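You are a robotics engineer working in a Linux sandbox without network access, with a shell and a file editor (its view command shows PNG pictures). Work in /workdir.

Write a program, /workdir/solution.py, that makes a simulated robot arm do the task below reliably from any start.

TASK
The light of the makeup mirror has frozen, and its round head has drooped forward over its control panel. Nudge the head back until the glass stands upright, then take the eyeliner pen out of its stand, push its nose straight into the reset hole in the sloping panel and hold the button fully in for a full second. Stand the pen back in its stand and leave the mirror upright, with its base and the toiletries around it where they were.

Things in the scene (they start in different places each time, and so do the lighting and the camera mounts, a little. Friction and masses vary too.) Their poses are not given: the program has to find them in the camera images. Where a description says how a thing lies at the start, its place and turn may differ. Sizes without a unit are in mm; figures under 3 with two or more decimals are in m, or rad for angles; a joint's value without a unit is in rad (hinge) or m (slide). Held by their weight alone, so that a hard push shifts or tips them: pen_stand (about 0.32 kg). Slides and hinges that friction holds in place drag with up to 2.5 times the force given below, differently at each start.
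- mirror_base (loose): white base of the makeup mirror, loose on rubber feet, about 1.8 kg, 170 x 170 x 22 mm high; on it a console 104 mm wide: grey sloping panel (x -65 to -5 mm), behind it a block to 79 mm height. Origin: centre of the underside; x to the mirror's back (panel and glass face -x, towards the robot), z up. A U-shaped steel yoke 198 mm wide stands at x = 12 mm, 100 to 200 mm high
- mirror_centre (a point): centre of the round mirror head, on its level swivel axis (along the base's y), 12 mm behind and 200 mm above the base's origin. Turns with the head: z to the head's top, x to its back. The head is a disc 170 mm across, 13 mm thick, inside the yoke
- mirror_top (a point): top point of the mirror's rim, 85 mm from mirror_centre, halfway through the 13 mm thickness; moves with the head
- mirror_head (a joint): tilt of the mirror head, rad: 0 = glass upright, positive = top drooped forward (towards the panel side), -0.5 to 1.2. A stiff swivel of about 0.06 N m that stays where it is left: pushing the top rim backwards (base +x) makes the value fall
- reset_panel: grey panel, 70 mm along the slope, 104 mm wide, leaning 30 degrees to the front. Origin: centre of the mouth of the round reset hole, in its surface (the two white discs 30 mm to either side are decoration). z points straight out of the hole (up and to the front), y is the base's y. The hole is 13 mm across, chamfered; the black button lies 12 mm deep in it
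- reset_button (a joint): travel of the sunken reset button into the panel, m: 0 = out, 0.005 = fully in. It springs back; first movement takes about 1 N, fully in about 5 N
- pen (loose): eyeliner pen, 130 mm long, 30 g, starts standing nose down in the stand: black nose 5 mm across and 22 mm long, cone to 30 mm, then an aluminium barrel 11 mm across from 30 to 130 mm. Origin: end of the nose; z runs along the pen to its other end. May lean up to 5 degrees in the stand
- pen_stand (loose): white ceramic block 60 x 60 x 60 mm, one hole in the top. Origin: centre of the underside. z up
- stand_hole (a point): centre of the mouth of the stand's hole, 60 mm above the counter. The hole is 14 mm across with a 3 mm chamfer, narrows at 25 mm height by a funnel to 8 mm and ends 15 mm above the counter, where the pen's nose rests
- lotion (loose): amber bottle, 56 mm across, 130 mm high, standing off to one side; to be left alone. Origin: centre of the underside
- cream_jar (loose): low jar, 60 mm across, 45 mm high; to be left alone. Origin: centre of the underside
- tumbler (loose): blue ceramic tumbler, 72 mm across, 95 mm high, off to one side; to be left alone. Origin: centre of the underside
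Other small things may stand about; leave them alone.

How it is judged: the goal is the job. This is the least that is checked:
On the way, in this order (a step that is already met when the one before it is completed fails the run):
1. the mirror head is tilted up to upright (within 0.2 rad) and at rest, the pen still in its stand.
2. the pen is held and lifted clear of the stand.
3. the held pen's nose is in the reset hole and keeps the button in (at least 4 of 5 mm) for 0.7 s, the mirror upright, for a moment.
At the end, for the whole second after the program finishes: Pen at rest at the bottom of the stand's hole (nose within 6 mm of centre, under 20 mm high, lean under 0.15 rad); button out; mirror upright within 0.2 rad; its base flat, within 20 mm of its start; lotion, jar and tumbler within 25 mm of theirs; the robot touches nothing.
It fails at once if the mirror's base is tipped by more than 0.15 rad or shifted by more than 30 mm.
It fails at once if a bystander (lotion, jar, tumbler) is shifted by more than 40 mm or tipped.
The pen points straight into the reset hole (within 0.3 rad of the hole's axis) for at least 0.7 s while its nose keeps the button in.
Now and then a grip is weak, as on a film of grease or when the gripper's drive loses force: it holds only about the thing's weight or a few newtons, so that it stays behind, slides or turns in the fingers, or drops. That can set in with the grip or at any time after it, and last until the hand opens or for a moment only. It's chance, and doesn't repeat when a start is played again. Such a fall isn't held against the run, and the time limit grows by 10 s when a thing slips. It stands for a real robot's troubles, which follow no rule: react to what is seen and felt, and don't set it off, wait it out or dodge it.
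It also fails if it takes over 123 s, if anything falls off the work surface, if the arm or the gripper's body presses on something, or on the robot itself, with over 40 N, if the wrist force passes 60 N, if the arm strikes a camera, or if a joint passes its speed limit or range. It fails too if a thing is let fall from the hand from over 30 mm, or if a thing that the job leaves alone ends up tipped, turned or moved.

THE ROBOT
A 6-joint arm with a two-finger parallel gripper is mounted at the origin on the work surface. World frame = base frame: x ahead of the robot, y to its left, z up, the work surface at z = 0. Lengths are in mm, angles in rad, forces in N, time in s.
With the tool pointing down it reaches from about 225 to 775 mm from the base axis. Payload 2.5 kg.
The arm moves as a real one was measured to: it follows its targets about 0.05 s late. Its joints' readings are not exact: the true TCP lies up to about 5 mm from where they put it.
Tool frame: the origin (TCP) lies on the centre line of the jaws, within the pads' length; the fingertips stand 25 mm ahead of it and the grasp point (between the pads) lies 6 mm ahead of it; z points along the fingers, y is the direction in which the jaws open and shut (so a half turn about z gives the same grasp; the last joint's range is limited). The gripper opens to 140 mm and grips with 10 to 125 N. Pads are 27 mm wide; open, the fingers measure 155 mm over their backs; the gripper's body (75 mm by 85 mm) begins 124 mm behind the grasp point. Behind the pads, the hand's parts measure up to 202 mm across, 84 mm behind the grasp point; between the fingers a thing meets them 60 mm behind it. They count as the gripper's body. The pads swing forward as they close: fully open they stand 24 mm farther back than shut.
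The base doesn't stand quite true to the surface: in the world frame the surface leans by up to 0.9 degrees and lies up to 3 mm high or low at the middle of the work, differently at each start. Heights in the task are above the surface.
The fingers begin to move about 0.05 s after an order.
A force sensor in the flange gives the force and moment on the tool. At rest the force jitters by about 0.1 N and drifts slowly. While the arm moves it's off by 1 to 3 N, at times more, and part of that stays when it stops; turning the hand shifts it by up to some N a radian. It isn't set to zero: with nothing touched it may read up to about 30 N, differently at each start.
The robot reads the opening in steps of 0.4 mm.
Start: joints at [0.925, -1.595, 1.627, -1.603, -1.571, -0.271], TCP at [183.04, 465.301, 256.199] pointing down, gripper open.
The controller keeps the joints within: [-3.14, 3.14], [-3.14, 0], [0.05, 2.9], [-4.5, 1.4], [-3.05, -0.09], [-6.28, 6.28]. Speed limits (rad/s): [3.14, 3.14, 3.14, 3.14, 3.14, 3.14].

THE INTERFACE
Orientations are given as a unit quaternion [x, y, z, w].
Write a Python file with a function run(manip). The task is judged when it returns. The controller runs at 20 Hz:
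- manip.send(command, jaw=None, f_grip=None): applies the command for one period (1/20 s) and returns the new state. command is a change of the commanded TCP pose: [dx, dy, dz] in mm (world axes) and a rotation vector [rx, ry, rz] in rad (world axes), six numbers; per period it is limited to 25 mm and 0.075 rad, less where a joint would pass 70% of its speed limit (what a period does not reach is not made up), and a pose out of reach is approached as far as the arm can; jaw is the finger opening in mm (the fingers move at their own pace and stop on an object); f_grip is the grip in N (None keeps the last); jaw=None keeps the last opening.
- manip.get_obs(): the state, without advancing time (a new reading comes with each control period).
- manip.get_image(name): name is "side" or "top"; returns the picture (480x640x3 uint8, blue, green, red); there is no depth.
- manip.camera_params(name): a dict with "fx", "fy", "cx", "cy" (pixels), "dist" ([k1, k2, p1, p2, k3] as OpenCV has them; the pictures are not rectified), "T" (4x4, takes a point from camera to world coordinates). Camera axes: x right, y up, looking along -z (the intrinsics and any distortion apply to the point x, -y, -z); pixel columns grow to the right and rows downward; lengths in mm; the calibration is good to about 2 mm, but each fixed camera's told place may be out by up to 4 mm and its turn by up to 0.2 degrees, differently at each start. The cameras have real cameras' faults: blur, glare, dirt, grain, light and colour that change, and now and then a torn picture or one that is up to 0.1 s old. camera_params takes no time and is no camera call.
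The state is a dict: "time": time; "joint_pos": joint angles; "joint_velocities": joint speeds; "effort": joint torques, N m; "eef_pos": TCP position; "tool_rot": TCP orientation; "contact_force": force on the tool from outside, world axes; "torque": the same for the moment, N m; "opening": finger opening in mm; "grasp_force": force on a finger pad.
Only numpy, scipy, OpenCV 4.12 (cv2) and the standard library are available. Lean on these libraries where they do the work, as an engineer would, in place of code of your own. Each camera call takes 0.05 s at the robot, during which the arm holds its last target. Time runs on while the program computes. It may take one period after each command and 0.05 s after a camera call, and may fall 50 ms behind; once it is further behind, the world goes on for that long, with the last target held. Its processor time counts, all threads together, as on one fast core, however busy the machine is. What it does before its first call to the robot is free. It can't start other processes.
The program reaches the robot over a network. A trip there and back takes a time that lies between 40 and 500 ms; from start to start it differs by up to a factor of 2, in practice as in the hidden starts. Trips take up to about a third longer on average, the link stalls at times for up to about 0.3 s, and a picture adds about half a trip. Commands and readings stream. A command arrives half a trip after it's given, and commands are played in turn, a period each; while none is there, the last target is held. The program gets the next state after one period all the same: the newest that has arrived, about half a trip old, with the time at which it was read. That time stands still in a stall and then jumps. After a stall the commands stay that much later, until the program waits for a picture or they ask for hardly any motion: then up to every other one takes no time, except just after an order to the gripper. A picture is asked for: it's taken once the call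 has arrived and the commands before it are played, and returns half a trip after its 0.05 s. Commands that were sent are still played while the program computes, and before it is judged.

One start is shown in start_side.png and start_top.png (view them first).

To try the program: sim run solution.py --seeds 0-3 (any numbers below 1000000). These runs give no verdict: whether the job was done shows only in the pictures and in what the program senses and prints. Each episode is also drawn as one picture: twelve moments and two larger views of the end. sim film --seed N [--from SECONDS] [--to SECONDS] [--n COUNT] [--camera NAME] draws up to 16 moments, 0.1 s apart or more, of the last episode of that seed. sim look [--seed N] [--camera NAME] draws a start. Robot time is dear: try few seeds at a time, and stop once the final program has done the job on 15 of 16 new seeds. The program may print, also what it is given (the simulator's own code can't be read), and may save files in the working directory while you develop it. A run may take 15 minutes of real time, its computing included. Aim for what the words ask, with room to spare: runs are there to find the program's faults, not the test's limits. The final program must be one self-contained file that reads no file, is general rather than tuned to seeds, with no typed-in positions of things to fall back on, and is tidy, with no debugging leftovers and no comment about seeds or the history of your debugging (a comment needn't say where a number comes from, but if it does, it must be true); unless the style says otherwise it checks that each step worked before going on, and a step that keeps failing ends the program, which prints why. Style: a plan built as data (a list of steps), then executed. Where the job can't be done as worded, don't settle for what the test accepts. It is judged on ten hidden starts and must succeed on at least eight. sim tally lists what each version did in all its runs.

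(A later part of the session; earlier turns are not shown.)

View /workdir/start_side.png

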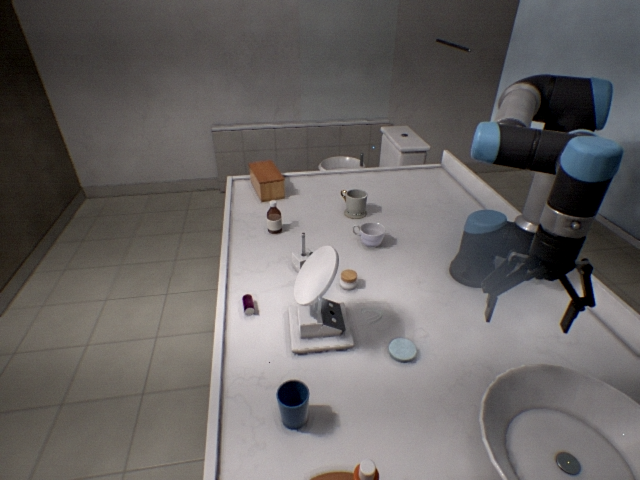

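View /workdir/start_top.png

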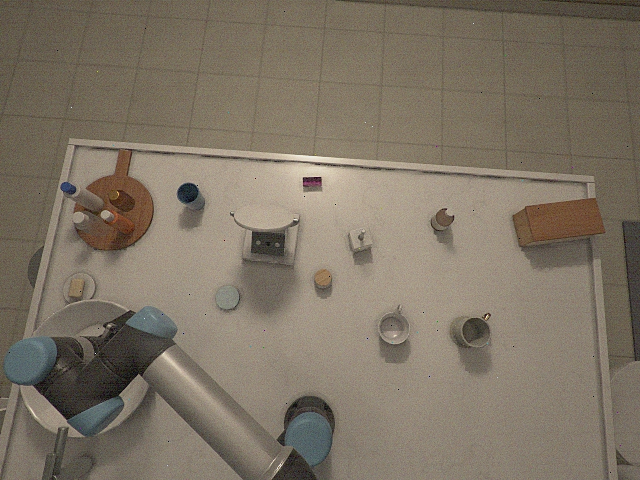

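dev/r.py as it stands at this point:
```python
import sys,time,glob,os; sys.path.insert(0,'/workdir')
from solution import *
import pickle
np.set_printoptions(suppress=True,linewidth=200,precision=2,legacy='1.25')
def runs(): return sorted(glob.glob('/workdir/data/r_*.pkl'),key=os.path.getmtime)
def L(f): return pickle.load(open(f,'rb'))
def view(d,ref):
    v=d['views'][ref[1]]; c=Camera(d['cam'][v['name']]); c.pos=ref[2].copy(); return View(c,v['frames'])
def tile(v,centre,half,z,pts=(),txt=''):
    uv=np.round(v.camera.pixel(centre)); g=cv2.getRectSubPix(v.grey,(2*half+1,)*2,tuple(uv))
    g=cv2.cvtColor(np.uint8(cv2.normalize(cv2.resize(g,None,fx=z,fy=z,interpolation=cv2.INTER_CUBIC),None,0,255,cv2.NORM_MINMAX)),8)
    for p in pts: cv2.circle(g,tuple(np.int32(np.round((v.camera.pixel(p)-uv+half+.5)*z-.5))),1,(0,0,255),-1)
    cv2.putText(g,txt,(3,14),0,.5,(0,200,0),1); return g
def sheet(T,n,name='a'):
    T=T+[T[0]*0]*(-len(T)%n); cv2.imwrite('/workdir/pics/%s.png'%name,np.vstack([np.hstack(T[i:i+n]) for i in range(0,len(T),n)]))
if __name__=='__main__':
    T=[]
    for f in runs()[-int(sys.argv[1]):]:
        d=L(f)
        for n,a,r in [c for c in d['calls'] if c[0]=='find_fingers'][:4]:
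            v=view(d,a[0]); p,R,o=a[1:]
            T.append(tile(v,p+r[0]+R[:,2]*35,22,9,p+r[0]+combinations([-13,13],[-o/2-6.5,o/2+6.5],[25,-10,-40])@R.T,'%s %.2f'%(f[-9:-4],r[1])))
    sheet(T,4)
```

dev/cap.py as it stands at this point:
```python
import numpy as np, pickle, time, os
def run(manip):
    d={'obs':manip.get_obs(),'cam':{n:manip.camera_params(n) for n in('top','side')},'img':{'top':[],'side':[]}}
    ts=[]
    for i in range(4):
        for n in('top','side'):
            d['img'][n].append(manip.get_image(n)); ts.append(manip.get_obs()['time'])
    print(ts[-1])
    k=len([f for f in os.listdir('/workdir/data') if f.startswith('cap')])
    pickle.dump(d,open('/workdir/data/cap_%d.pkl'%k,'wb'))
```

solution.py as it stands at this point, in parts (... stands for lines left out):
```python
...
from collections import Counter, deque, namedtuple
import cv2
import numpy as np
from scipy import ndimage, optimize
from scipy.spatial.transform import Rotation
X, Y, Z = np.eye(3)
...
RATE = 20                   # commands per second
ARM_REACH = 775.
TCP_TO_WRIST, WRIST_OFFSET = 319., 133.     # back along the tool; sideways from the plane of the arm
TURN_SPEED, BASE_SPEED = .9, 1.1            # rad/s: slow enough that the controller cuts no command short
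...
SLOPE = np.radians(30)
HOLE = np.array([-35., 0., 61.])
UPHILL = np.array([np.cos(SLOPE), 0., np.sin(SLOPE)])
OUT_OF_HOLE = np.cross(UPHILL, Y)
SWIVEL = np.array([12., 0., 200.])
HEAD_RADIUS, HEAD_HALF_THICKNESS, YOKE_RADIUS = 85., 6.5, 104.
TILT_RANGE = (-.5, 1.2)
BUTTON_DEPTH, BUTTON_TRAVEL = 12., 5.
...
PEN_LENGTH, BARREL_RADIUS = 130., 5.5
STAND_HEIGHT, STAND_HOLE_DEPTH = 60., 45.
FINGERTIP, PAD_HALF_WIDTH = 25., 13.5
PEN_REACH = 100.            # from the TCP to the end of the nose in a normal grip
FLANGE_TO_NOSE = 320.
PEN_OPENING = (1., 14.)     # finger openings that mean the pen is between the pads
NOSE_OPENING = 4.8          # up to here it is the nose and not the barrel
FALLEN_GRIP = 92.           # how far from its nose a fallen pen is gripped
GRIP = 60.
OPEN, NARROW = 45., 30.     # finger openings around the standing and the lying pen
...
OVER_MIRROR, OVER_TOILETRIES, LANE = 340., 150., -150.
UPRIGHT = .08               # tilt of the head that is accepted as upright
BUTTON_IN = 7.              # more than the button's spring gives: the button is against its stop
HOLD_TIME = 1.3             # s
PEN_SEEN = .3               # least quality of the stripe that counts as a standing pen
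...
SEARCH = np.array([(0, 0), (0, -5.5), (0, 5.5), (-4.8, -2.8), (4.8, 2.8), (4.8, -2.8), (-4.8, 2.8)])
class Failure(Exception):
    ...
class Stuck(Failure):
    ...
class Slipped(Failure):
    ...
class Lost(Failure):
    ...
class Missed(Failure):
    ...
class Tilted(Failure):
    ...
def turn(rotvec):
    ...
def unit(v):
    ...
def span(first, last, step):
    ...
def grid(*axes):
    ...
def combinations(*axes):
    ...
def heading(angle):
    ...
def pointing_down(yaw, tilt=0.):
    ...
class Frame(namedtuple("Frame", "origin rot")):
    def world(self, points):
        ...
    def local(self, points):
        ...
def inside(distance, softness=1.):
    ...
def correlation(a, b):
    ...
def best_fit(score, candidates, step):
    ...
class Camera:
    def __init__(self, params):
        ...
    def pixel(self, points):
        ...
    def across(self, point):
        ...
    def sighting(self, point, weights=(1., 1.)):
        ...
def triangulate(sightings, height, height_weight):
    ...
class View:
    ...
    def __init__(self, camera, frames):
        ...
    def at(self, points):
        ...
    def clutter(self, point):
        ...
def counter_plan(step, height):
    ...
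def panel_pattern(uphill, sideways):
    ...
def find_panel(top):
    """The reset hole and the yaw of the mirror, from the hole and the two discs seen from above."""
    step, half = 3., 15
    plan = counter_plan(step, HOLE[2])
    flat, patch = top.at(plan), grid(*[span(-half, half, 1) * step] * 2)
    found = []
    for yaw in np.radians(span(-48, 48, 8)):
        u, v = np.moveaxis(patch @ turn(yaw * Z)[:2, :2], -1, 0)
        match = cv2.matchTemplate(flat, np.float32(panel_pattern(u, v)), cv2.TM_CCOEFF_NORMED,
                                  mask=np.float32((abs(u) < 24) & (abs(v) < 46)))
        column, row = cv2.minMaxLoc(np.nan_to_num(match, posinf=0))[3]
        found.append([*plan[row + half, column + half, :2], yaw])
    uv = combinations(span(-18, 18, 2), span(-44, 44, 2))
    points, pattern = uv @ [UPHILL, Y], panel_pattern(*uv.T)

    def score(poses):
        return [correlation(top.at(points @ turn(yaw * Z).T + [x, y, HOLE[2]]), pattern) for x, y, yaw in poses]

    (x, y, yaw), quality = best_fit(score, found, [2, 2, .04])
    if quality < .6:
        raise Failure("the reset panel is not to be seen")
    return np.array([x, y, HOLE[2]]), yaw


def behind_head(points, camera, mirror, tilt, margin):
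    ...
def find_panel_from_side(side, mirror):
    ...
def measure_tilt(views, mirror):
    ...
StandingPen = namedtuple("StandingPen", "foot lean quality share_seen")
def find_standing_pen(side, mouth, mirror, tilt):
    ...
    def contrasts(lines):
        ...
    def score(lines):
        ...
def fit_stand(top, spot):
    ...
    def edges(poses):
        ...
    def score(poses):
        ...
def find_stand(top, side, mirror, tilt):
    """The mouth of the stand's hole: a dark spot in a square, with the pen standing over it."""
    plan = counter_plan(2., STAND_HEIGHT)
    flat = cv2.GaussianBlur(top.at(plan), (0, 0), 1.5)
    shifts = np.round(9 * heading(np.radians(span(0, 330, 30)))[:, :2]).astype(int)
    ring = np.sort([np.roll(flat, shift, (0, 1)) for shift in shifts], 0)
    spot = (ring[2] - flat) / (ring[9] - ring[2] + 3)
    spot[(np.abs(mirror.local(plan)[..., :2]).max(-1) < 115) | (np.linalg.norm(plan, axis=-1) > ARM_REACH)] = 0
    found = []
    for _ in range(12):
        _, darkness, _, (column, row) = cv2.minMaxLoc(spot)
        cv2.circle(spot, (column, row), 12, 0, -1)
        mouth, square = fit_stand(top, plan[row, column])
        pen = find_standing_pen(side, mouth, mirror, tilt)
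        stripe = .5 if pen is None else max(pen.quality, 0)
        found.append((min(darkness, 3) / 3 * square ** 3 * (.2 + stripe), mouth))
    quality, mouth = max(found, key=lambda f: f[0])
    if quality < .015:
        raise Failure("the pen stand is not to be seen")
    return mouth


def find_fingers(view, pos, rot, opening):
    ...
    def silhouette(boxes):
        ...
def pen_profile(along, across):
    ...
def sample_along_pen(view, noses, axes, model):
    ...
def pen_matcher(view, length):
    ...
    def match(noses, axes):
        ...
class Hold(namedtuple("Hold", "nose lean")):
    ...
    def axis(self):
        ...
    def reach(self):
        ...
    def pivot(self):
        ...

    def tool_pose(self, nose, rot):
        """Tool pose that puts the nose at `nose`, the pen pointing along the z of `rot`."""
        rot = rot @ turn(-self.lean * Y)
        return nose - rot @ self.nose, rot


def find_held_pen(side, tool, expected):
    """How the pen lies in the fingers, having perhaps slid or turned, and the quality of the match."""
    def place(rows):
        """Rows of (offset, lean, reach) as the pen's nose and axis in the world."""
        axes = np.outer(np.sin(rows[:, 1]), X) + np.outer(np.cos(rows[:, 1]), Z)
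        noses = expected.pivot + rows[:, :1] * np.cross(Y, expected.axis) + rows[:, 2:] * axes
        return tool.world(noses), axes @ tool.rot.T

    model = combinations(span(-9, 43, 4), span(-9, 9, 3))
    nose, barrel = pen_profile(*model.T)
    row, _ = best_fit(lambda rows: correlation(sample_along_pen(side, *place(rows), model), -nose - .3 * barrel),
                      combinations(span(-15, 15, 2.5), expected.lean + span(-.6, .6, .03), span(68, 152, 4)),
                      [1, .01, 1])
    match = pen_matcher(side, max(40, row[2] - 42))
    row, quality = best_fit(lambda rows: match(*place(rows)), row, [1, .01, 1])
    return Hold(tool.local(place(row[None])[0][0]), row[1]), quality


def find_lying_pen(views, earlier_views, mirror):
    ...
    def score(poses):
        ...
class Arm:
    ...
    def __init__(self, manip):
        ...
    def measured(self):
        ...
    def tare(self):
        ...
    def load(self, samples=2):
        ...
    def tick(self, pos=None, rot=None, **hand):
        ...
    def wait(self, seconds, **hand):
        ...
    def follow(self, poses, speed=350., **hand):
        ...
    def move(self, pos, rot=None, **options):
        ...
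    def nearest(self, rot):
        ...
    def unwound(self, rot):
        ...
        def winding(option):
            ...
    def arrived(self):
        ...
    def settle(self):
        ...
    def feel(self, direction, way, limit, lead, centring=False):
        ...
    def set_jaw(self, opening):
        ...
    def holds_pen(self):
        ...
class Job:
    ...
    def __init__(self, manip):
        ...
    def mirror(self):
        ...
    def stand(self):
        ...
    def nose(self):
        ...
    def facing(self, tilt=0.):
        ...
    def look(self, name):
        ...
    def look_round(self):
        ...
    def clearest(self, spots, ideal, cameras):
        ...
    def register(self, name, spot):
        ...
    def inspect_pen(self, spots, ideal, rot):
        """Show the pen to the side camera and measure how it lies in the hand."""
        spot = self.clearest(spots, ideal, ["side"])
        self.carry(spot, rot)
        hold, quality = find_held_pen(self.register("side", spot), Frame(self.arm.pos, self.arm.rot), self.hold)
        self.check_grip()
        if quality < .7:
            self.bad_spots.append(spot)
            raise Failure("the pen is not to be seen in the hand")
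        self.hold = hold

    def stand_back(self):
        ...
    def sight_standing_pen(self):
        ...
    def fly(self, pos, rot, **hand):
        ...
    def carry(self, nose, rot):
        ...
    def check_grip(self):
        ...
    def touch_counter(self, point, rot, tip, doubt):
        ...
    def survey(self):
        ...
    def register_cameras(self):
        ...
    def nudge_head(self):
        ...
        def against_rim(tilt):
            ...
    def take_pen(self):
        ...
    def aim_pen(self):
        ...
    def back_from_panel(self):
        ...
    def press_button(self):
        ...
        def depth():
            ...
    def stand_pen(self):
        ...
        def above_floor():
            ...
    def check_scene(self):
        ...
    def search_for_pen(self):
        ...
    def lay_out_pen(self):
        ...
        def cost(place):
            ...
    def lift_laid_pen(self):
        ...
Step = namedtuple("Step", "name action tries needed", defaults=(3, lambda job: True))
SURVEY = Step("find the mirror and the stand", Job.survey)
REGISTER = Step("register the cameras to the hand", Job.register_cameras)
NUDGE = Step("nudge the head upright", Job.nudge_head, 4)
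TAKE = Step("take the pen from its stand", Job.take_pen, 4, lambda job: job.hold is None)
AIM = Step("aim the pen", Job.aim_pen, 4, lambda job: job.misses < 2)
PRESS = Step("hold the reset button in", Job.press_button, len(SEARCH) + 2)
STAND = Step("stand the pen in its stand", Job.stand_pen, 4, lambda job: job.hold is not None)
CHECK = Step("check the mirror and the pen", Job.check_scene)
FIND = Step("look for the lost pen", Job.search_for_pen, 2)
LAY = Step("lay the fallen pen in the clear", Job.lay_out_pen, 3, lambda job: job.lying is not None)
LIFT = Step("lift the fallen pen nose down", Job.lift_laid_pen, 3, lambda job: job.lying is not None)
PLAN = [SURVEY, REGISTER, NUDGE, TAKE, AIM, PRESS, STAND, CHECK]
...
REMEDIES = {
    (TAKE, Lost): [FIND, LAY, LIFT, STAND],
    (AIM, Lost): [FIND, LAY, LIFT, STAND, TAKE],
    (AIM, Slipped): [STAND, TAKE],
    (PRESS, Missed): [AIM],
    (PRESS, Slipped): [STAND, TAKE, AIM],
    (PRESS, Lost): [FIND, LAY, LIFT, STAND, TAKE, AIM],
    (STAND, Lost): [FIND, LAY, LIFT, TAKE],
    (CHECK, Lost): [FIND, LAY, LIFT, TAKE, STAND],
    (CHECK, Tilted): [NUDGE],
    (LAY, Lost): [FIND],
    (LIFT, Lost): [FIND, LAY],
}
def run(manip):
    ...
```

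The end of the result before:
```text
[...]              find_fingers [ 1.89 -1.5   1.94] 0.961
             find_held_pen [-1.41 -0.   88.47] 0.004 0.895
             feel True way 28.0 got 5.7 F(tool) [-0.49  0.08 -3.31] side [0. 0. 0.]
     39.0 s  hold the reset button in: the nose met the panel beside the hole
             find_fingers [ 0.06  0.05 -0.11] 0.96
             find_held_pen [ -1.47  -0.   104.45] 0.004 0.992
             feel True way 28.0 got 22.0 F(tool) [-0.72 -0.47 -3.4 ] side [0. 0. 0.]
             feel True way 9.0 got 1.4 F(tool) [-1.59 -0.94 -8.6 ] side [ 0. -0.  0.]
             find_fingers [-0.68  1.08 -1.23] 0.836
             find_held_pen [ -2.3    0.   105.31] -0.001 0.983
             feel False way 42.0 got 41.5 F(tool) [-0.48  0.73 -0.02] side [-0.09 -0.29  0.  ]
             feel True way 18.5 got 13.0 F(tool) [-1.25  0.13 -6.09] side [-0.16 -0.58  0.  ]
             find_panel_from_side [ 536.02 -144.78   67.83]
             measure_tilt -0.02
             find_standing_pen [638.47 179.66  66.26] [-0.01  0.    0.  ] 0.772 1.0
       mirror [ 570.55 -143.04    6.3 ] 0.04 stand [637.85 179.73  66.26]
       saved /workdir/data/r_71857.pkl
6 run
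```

```bash
cd /workdir; sed -i 's/range(4)/range(3)/' dev/cap.py; python3 - <<'E'
s=open('dev/cap.py').read()
s=s.replace("k=len([f for f in os.listdir('/workdir/data') if f.startswith('cap')])","k=100+int(d['cam']['top']['T'][0][3]*1000%100000)").replace("print(ts[-1])","pass")+"    print('cap',k)\n"
open('dev/cap.py','w').write(s)
E
sim run dev/cap.py --seeds 15 | grep cap;  sim run dev/cap.py --seeds 100-123 | grep -c cap
cat > dev/t8.py <<'E'
from r import *
import solution as S, inspect
from multiprocessing import Pool
src=inspect.getsource(S.find_stand).replace("    quality, mouth = max","    global F; F=sorted(found,key=lambda f:-f[0])[:2]; quality, mouth = max").replace("raise Failure","print"); exec(src,S.__dict__)
def one(f):
    d=L(f); top,side=[View(Camera(d['cam'][n]),d['img'][n][:3]) for n in('top','side')]
    h,yaw=find_panel(top); M=Frame(h-turn(yaw*Z)@HOLE,turn(yaw*Z)); t=measure_tilt([top],M); st=S.find_stand(top,side,M,t); p=find_standing_pen(side,st,M,t)
    return '%s h%s yaw %.2f tilt %.2f/%.2f '%(f[14:],h[:2].round(),yaw,t,measure_tilt([side],M))+str([(round(q,3),m[:2].round()) for q,m in S.F])+(' hidden' if p is None else ' pen %.2f %.2f'%p[2:]),tile(top,st,20,4,[st],f[18:-4])
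fs=sorted(glob.glob('/workdir/data/cap_*.pkl'),key=os.path.getmtime)
with Pool(4) as p: R=p.map(one,fs)
for r in R: print(r[0])
sheet([r[1] for r in R],10)
d=L('/workdir/data/r_71857.pkl'); T=[]
for n,a,r in d['calls']:
    if n=='find_held_pen': v=view(d,a[0]); tool=Frame(*a[1]); h=Hold(*r[0]); T.append(tile(v,tool.world(70*Z),26,8,tool.world([h.nose-k*h.axis for k in(0,30,60)])))
sheet(T,3,'b')
E
python3 dev/t8.py
```

View /workdir/pics/a.png

View /workdir/pics/b.png

```text
    cap 59367
24
cap_0.pkl h[584. 204.] yaw -0.18 tilt 0.55/0.62 [(0.247, array([ 657., -133.])), (0.008, array([335., 248.]))] pen 1.00 1.00
cap_1.pkl h[ 570. -123.] yaw 0.31 tilt 0.64/0.56 [(0.319, array([557., 218.])), (0.009, array([406., -43.]))] pen 0.68 1.00
cap_2.pkl h[ 507. -157.] yaw 0.02 tilt 0.67/0.75 [(0.286, array([528., 163.])), (0.024, array([400., -11.]))] pen 1.00 1.00
cap_3.pkl h[579. 151.] yaw -0.31 tilt 0.71/0.71 [(0.33, array([ 663., -127.])), (0.015, array([ 688., -139.]))] pen 1.00 1.00
cap_4.pkl h[ 502. -189.] yaw -0.14 tilt 0.69/0.67 [(0.434, array([567., 186.])), (0.051, array([585., 198.]))] pen 1.00 1.00
cap_5.pkl h[573. 223.] yaw -0.21 tilt 0.57/0.58 [(0.443, array([ 626., -123.])), (0.01, array([629., -83.]))] pen 1.00 1.00
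cap_6.pkl h[567. 157.] yaw 0.01 tilt 0.58/0.58 [(0.383, array([ 617., -166.])), (0.026, array([ 654., -172.]))] pen 0.98 1.00
cap_7.pkl h[ 549. -163.] yaw -0.27 tilt 0.59/0.62 [(0.201, array([630., 212.])), (0.08, array([ 571., -429.]))] pen 1.00 1.00
cap_8.pkl h[545. 184.] yaw 0.25 tilt 0.50/0.49 [(0.22, array([ 587., -195.])), (0.016, array([ 286., -450.]))] pen 0.69 1.00
cap_9.pkl h[ 555. -187.] yaw 0.03 tilt 0.69/0.72 [(0.399, array([649., 148.])), (0.015, array([ 291., -253.]))] pen 0.91 1.00
cap_10.pkl h[578. 114.] yaw -0.38 tilt 0.50/0.53 [(0.388, array([ 576., -147.])), (0.02, array([404., -59.]))] hidden
cap_11.pkl h[532. 134.] yaw -0.36 tilt 0.62/0.23 [(0.064, array([ 549., -185.])), (0.008, array([ 290., -260.]))] pen 0.59 1.00
cap_59367.pkl h[569. 164.] yaw -0.42 tilt 0.68/0.71 [(0.052, array([ 622., -402.])), (0.028, array([ 629., -238.]))] pen -0.03 1.00
cap_68902.pkl h[ 610. -220.] yaw 0.15 tilt 0.59/0.56 [(0.099, array([571., 124.])), (0.032, array([484., 391.]))] pen 0.34 1.00
cap_94254.pkl h[536. 217.] yaw -0.32 tilt 0.67/0.65 [(0.97, array([ 587., -190.])), (0.027, array([ 584., -140.]))] pen 1.00 1.00
cap_65020.pkl h[499. 152.] yaw -0.09 tilt 0.61/0.60 [(0.496, array([ 678., -107.])), (0.043, array([ 584., -374.]))] pen 1.00 1.00
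cap_54175.pkl h[ 540. -140.] yaw 0.05 tilt 0.69/0.72 [(0.253, array([643., 211.])), (0.007, array([ 360., -242.]))] pen 1.00 1.00
cap_70530.pkl h[605. 222.] yaw -0.02 tilt 0.53/0.65 [(0.351, array([ 625., -165.])), (0.045, array([ 292., -409.]))] pen 1.00 1.00
cap_66908.pkl h[552. 150.] yaw 0.14 tilt 0.69/0.72 [(0.661, array([ 576., -180.])), (0.025, array([ 354., -233.]))] pen 0.98 0.76
cap_99741.pkl h[615. 183.] yaw -0.27 tilt 0.57/0.15 [(0.545, array([ 623., -160.])), (0.011, array([ 344., -216.]))] pen 0.92 0.88
cap_52170.pkl h[ 572. -144.] yaw -0.01 tilt 0.46/0.46 [(0.249, array([696.,  93.])), (0.048, array([565., 357.]))] pen 1.00 1.00
cap_63987.pkl h[ 577. -241.] yaw -0.09 tilt 0.48/0.41 [(0.242, array([606., 171.])), (0.02, array([ 567., -411.]))] pen 0.99 1.00
cap_66667.pkl h[578. 222.] yaw 0.06 tilt 0.71/0.68 [(0.287, array([ 570., -240.])), (0.026, array([562., 372.]))] pen 0.32 1.00
cap_54689.pkl h[ 522. -147.] yaw -0.04 tilt 0.64/0.37 [(0.184, array([592., 112.])), (0.094, array([ 603., -335.]))] pen 0.15 1.00
cap_96794.pkl h[496.  98.] yaw -0.02 tilt 0.71/0.67 [(0.644, array([ 586., -167.])), (0.023, array([629., 389.]))] pen 1.00 1.00
cap_85220.pkl h[ 574. -221.] yaw 0.10 tilt 0.54/0.53 [(0.251, array([645., 117.])), (0.042, array([664., 122.]))] pen 1.00 1.00
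cap_71095.pkl h[531. 194.] yaw 0.24 tilt 0.47/0.47 [(0.881, array([565., -92.])), (0.041, array([ 355., -240.]))] pen 1.00 0.40
cap_50214.pkl h[574. 181.] yaw -0.47 tilt 0.52/0.42 [(0.394, array([ 584., -174.])), (0.044, array([597., 359.]))] pen 0.98 1.00
cap_66772.pkl h[ 519. -249.] yaw 0.09 tilt 0.46/0.44 [(0.7, array([623., 133.])), (0.021, array([ 572., -400.]))] pen 1.00 1.00
cap_89473.pkl h[555. 224.] yaw 0.28 tilt 0.46/0.44 [(0.129, array([ 632., -175.])), (0.026, array([ 279., -446.]))] pen 0.63 1.00
cap_82970.pkl h[559. 198.] yaw 0.07 tilt 0.56/0.57 [(0.953, array([ 547., -147.])), (0.04, array([ 662., -359.]))] pen 1.00 0.92
cap_67730.pkl h[ 612. -196.] yaw -0.10 tilt 0.53/0.51 [(0.524, array([659., 185.])), (0.015, array([387., -33.]))] pen 0.97 1.00
cap_89644.pkl h[616. 206.] yaw -0.27 tilt 0.65/0.67 [(0.19, array([ 635., -180.])), (0.021, array([ 289., -439.]))] pen 0.39 1.00
cap_90023.pkl h[538.  84.] yaw 0.04 tilt 0.61/0.61 [(0.372, array([ 661., -144.])), (0.006, array([ 647., -102.]))] pen 1.00 1.00
cap_58624.pkl h[576. 130.] yaw -0.27 tilt 0.68/0.71 [(0.839, array([ 626., -183.])), (0.047, array([ 278., -420.]))] pen 1.00 1.00
cap_72563.pkl h[612. 106.] yaw 0.08 tilt 0.65/0.54 [(0.427, array([ 586., -150.])), (0.021, array([ 579., -187.]))] hidden
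cap_82365.pkl h[ 580. -160.] yaw -0.20 tilt 0.50/0.43 [(0.498, array([664., 104.])), (0.033, array([542., 357.]))] pen 1.00 1.00
```

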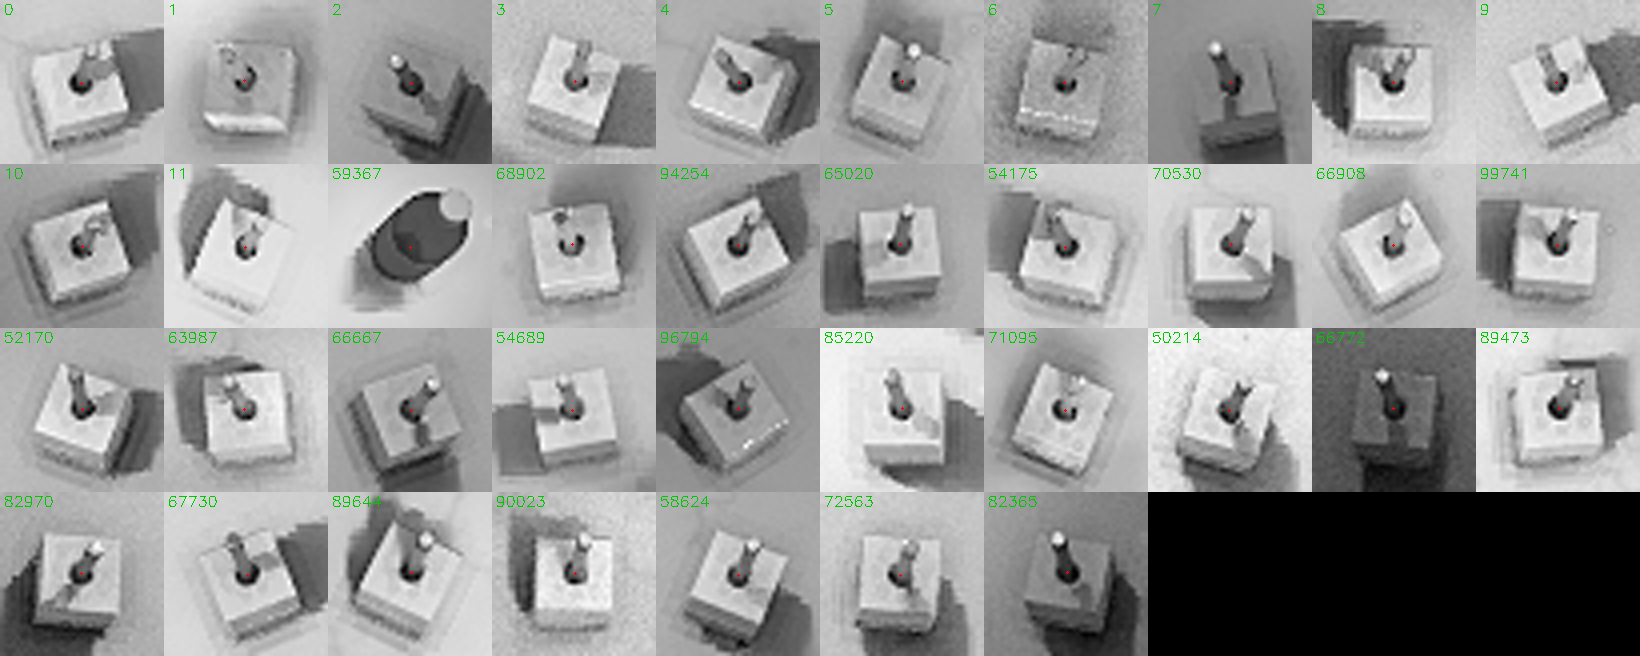

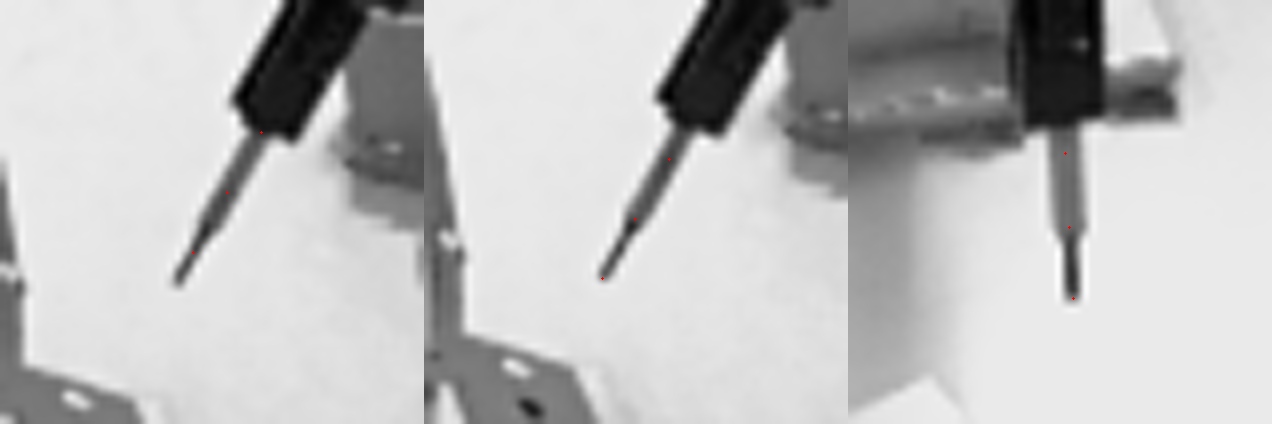

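```bash
cd /workdir; cat > dev/t9.py <<'E'
from r import *
T=[];U=[]
for k,st in ((59367,(629,-238)),(68902,(571,124)),(66667,(570,-240)),(54689,(592,112)),(89644,(635,-180)),(89473,(632,-175))):
    d=L('/workdir/data/cap_%d.pkl'%k); top,side=[View(Camera(d['cam'][n]),d['img'][n][:3]) for n in('top','side')]; st=np.array([*st,60.])
    T.append(tile(top,st,29,5,[st],str(k))); U.append(tile(side,st+20*Z,29,5,[st]))
sheet(T+U,6)
E
python3 dev/t9.py
```

View /workdir/pics/a.png

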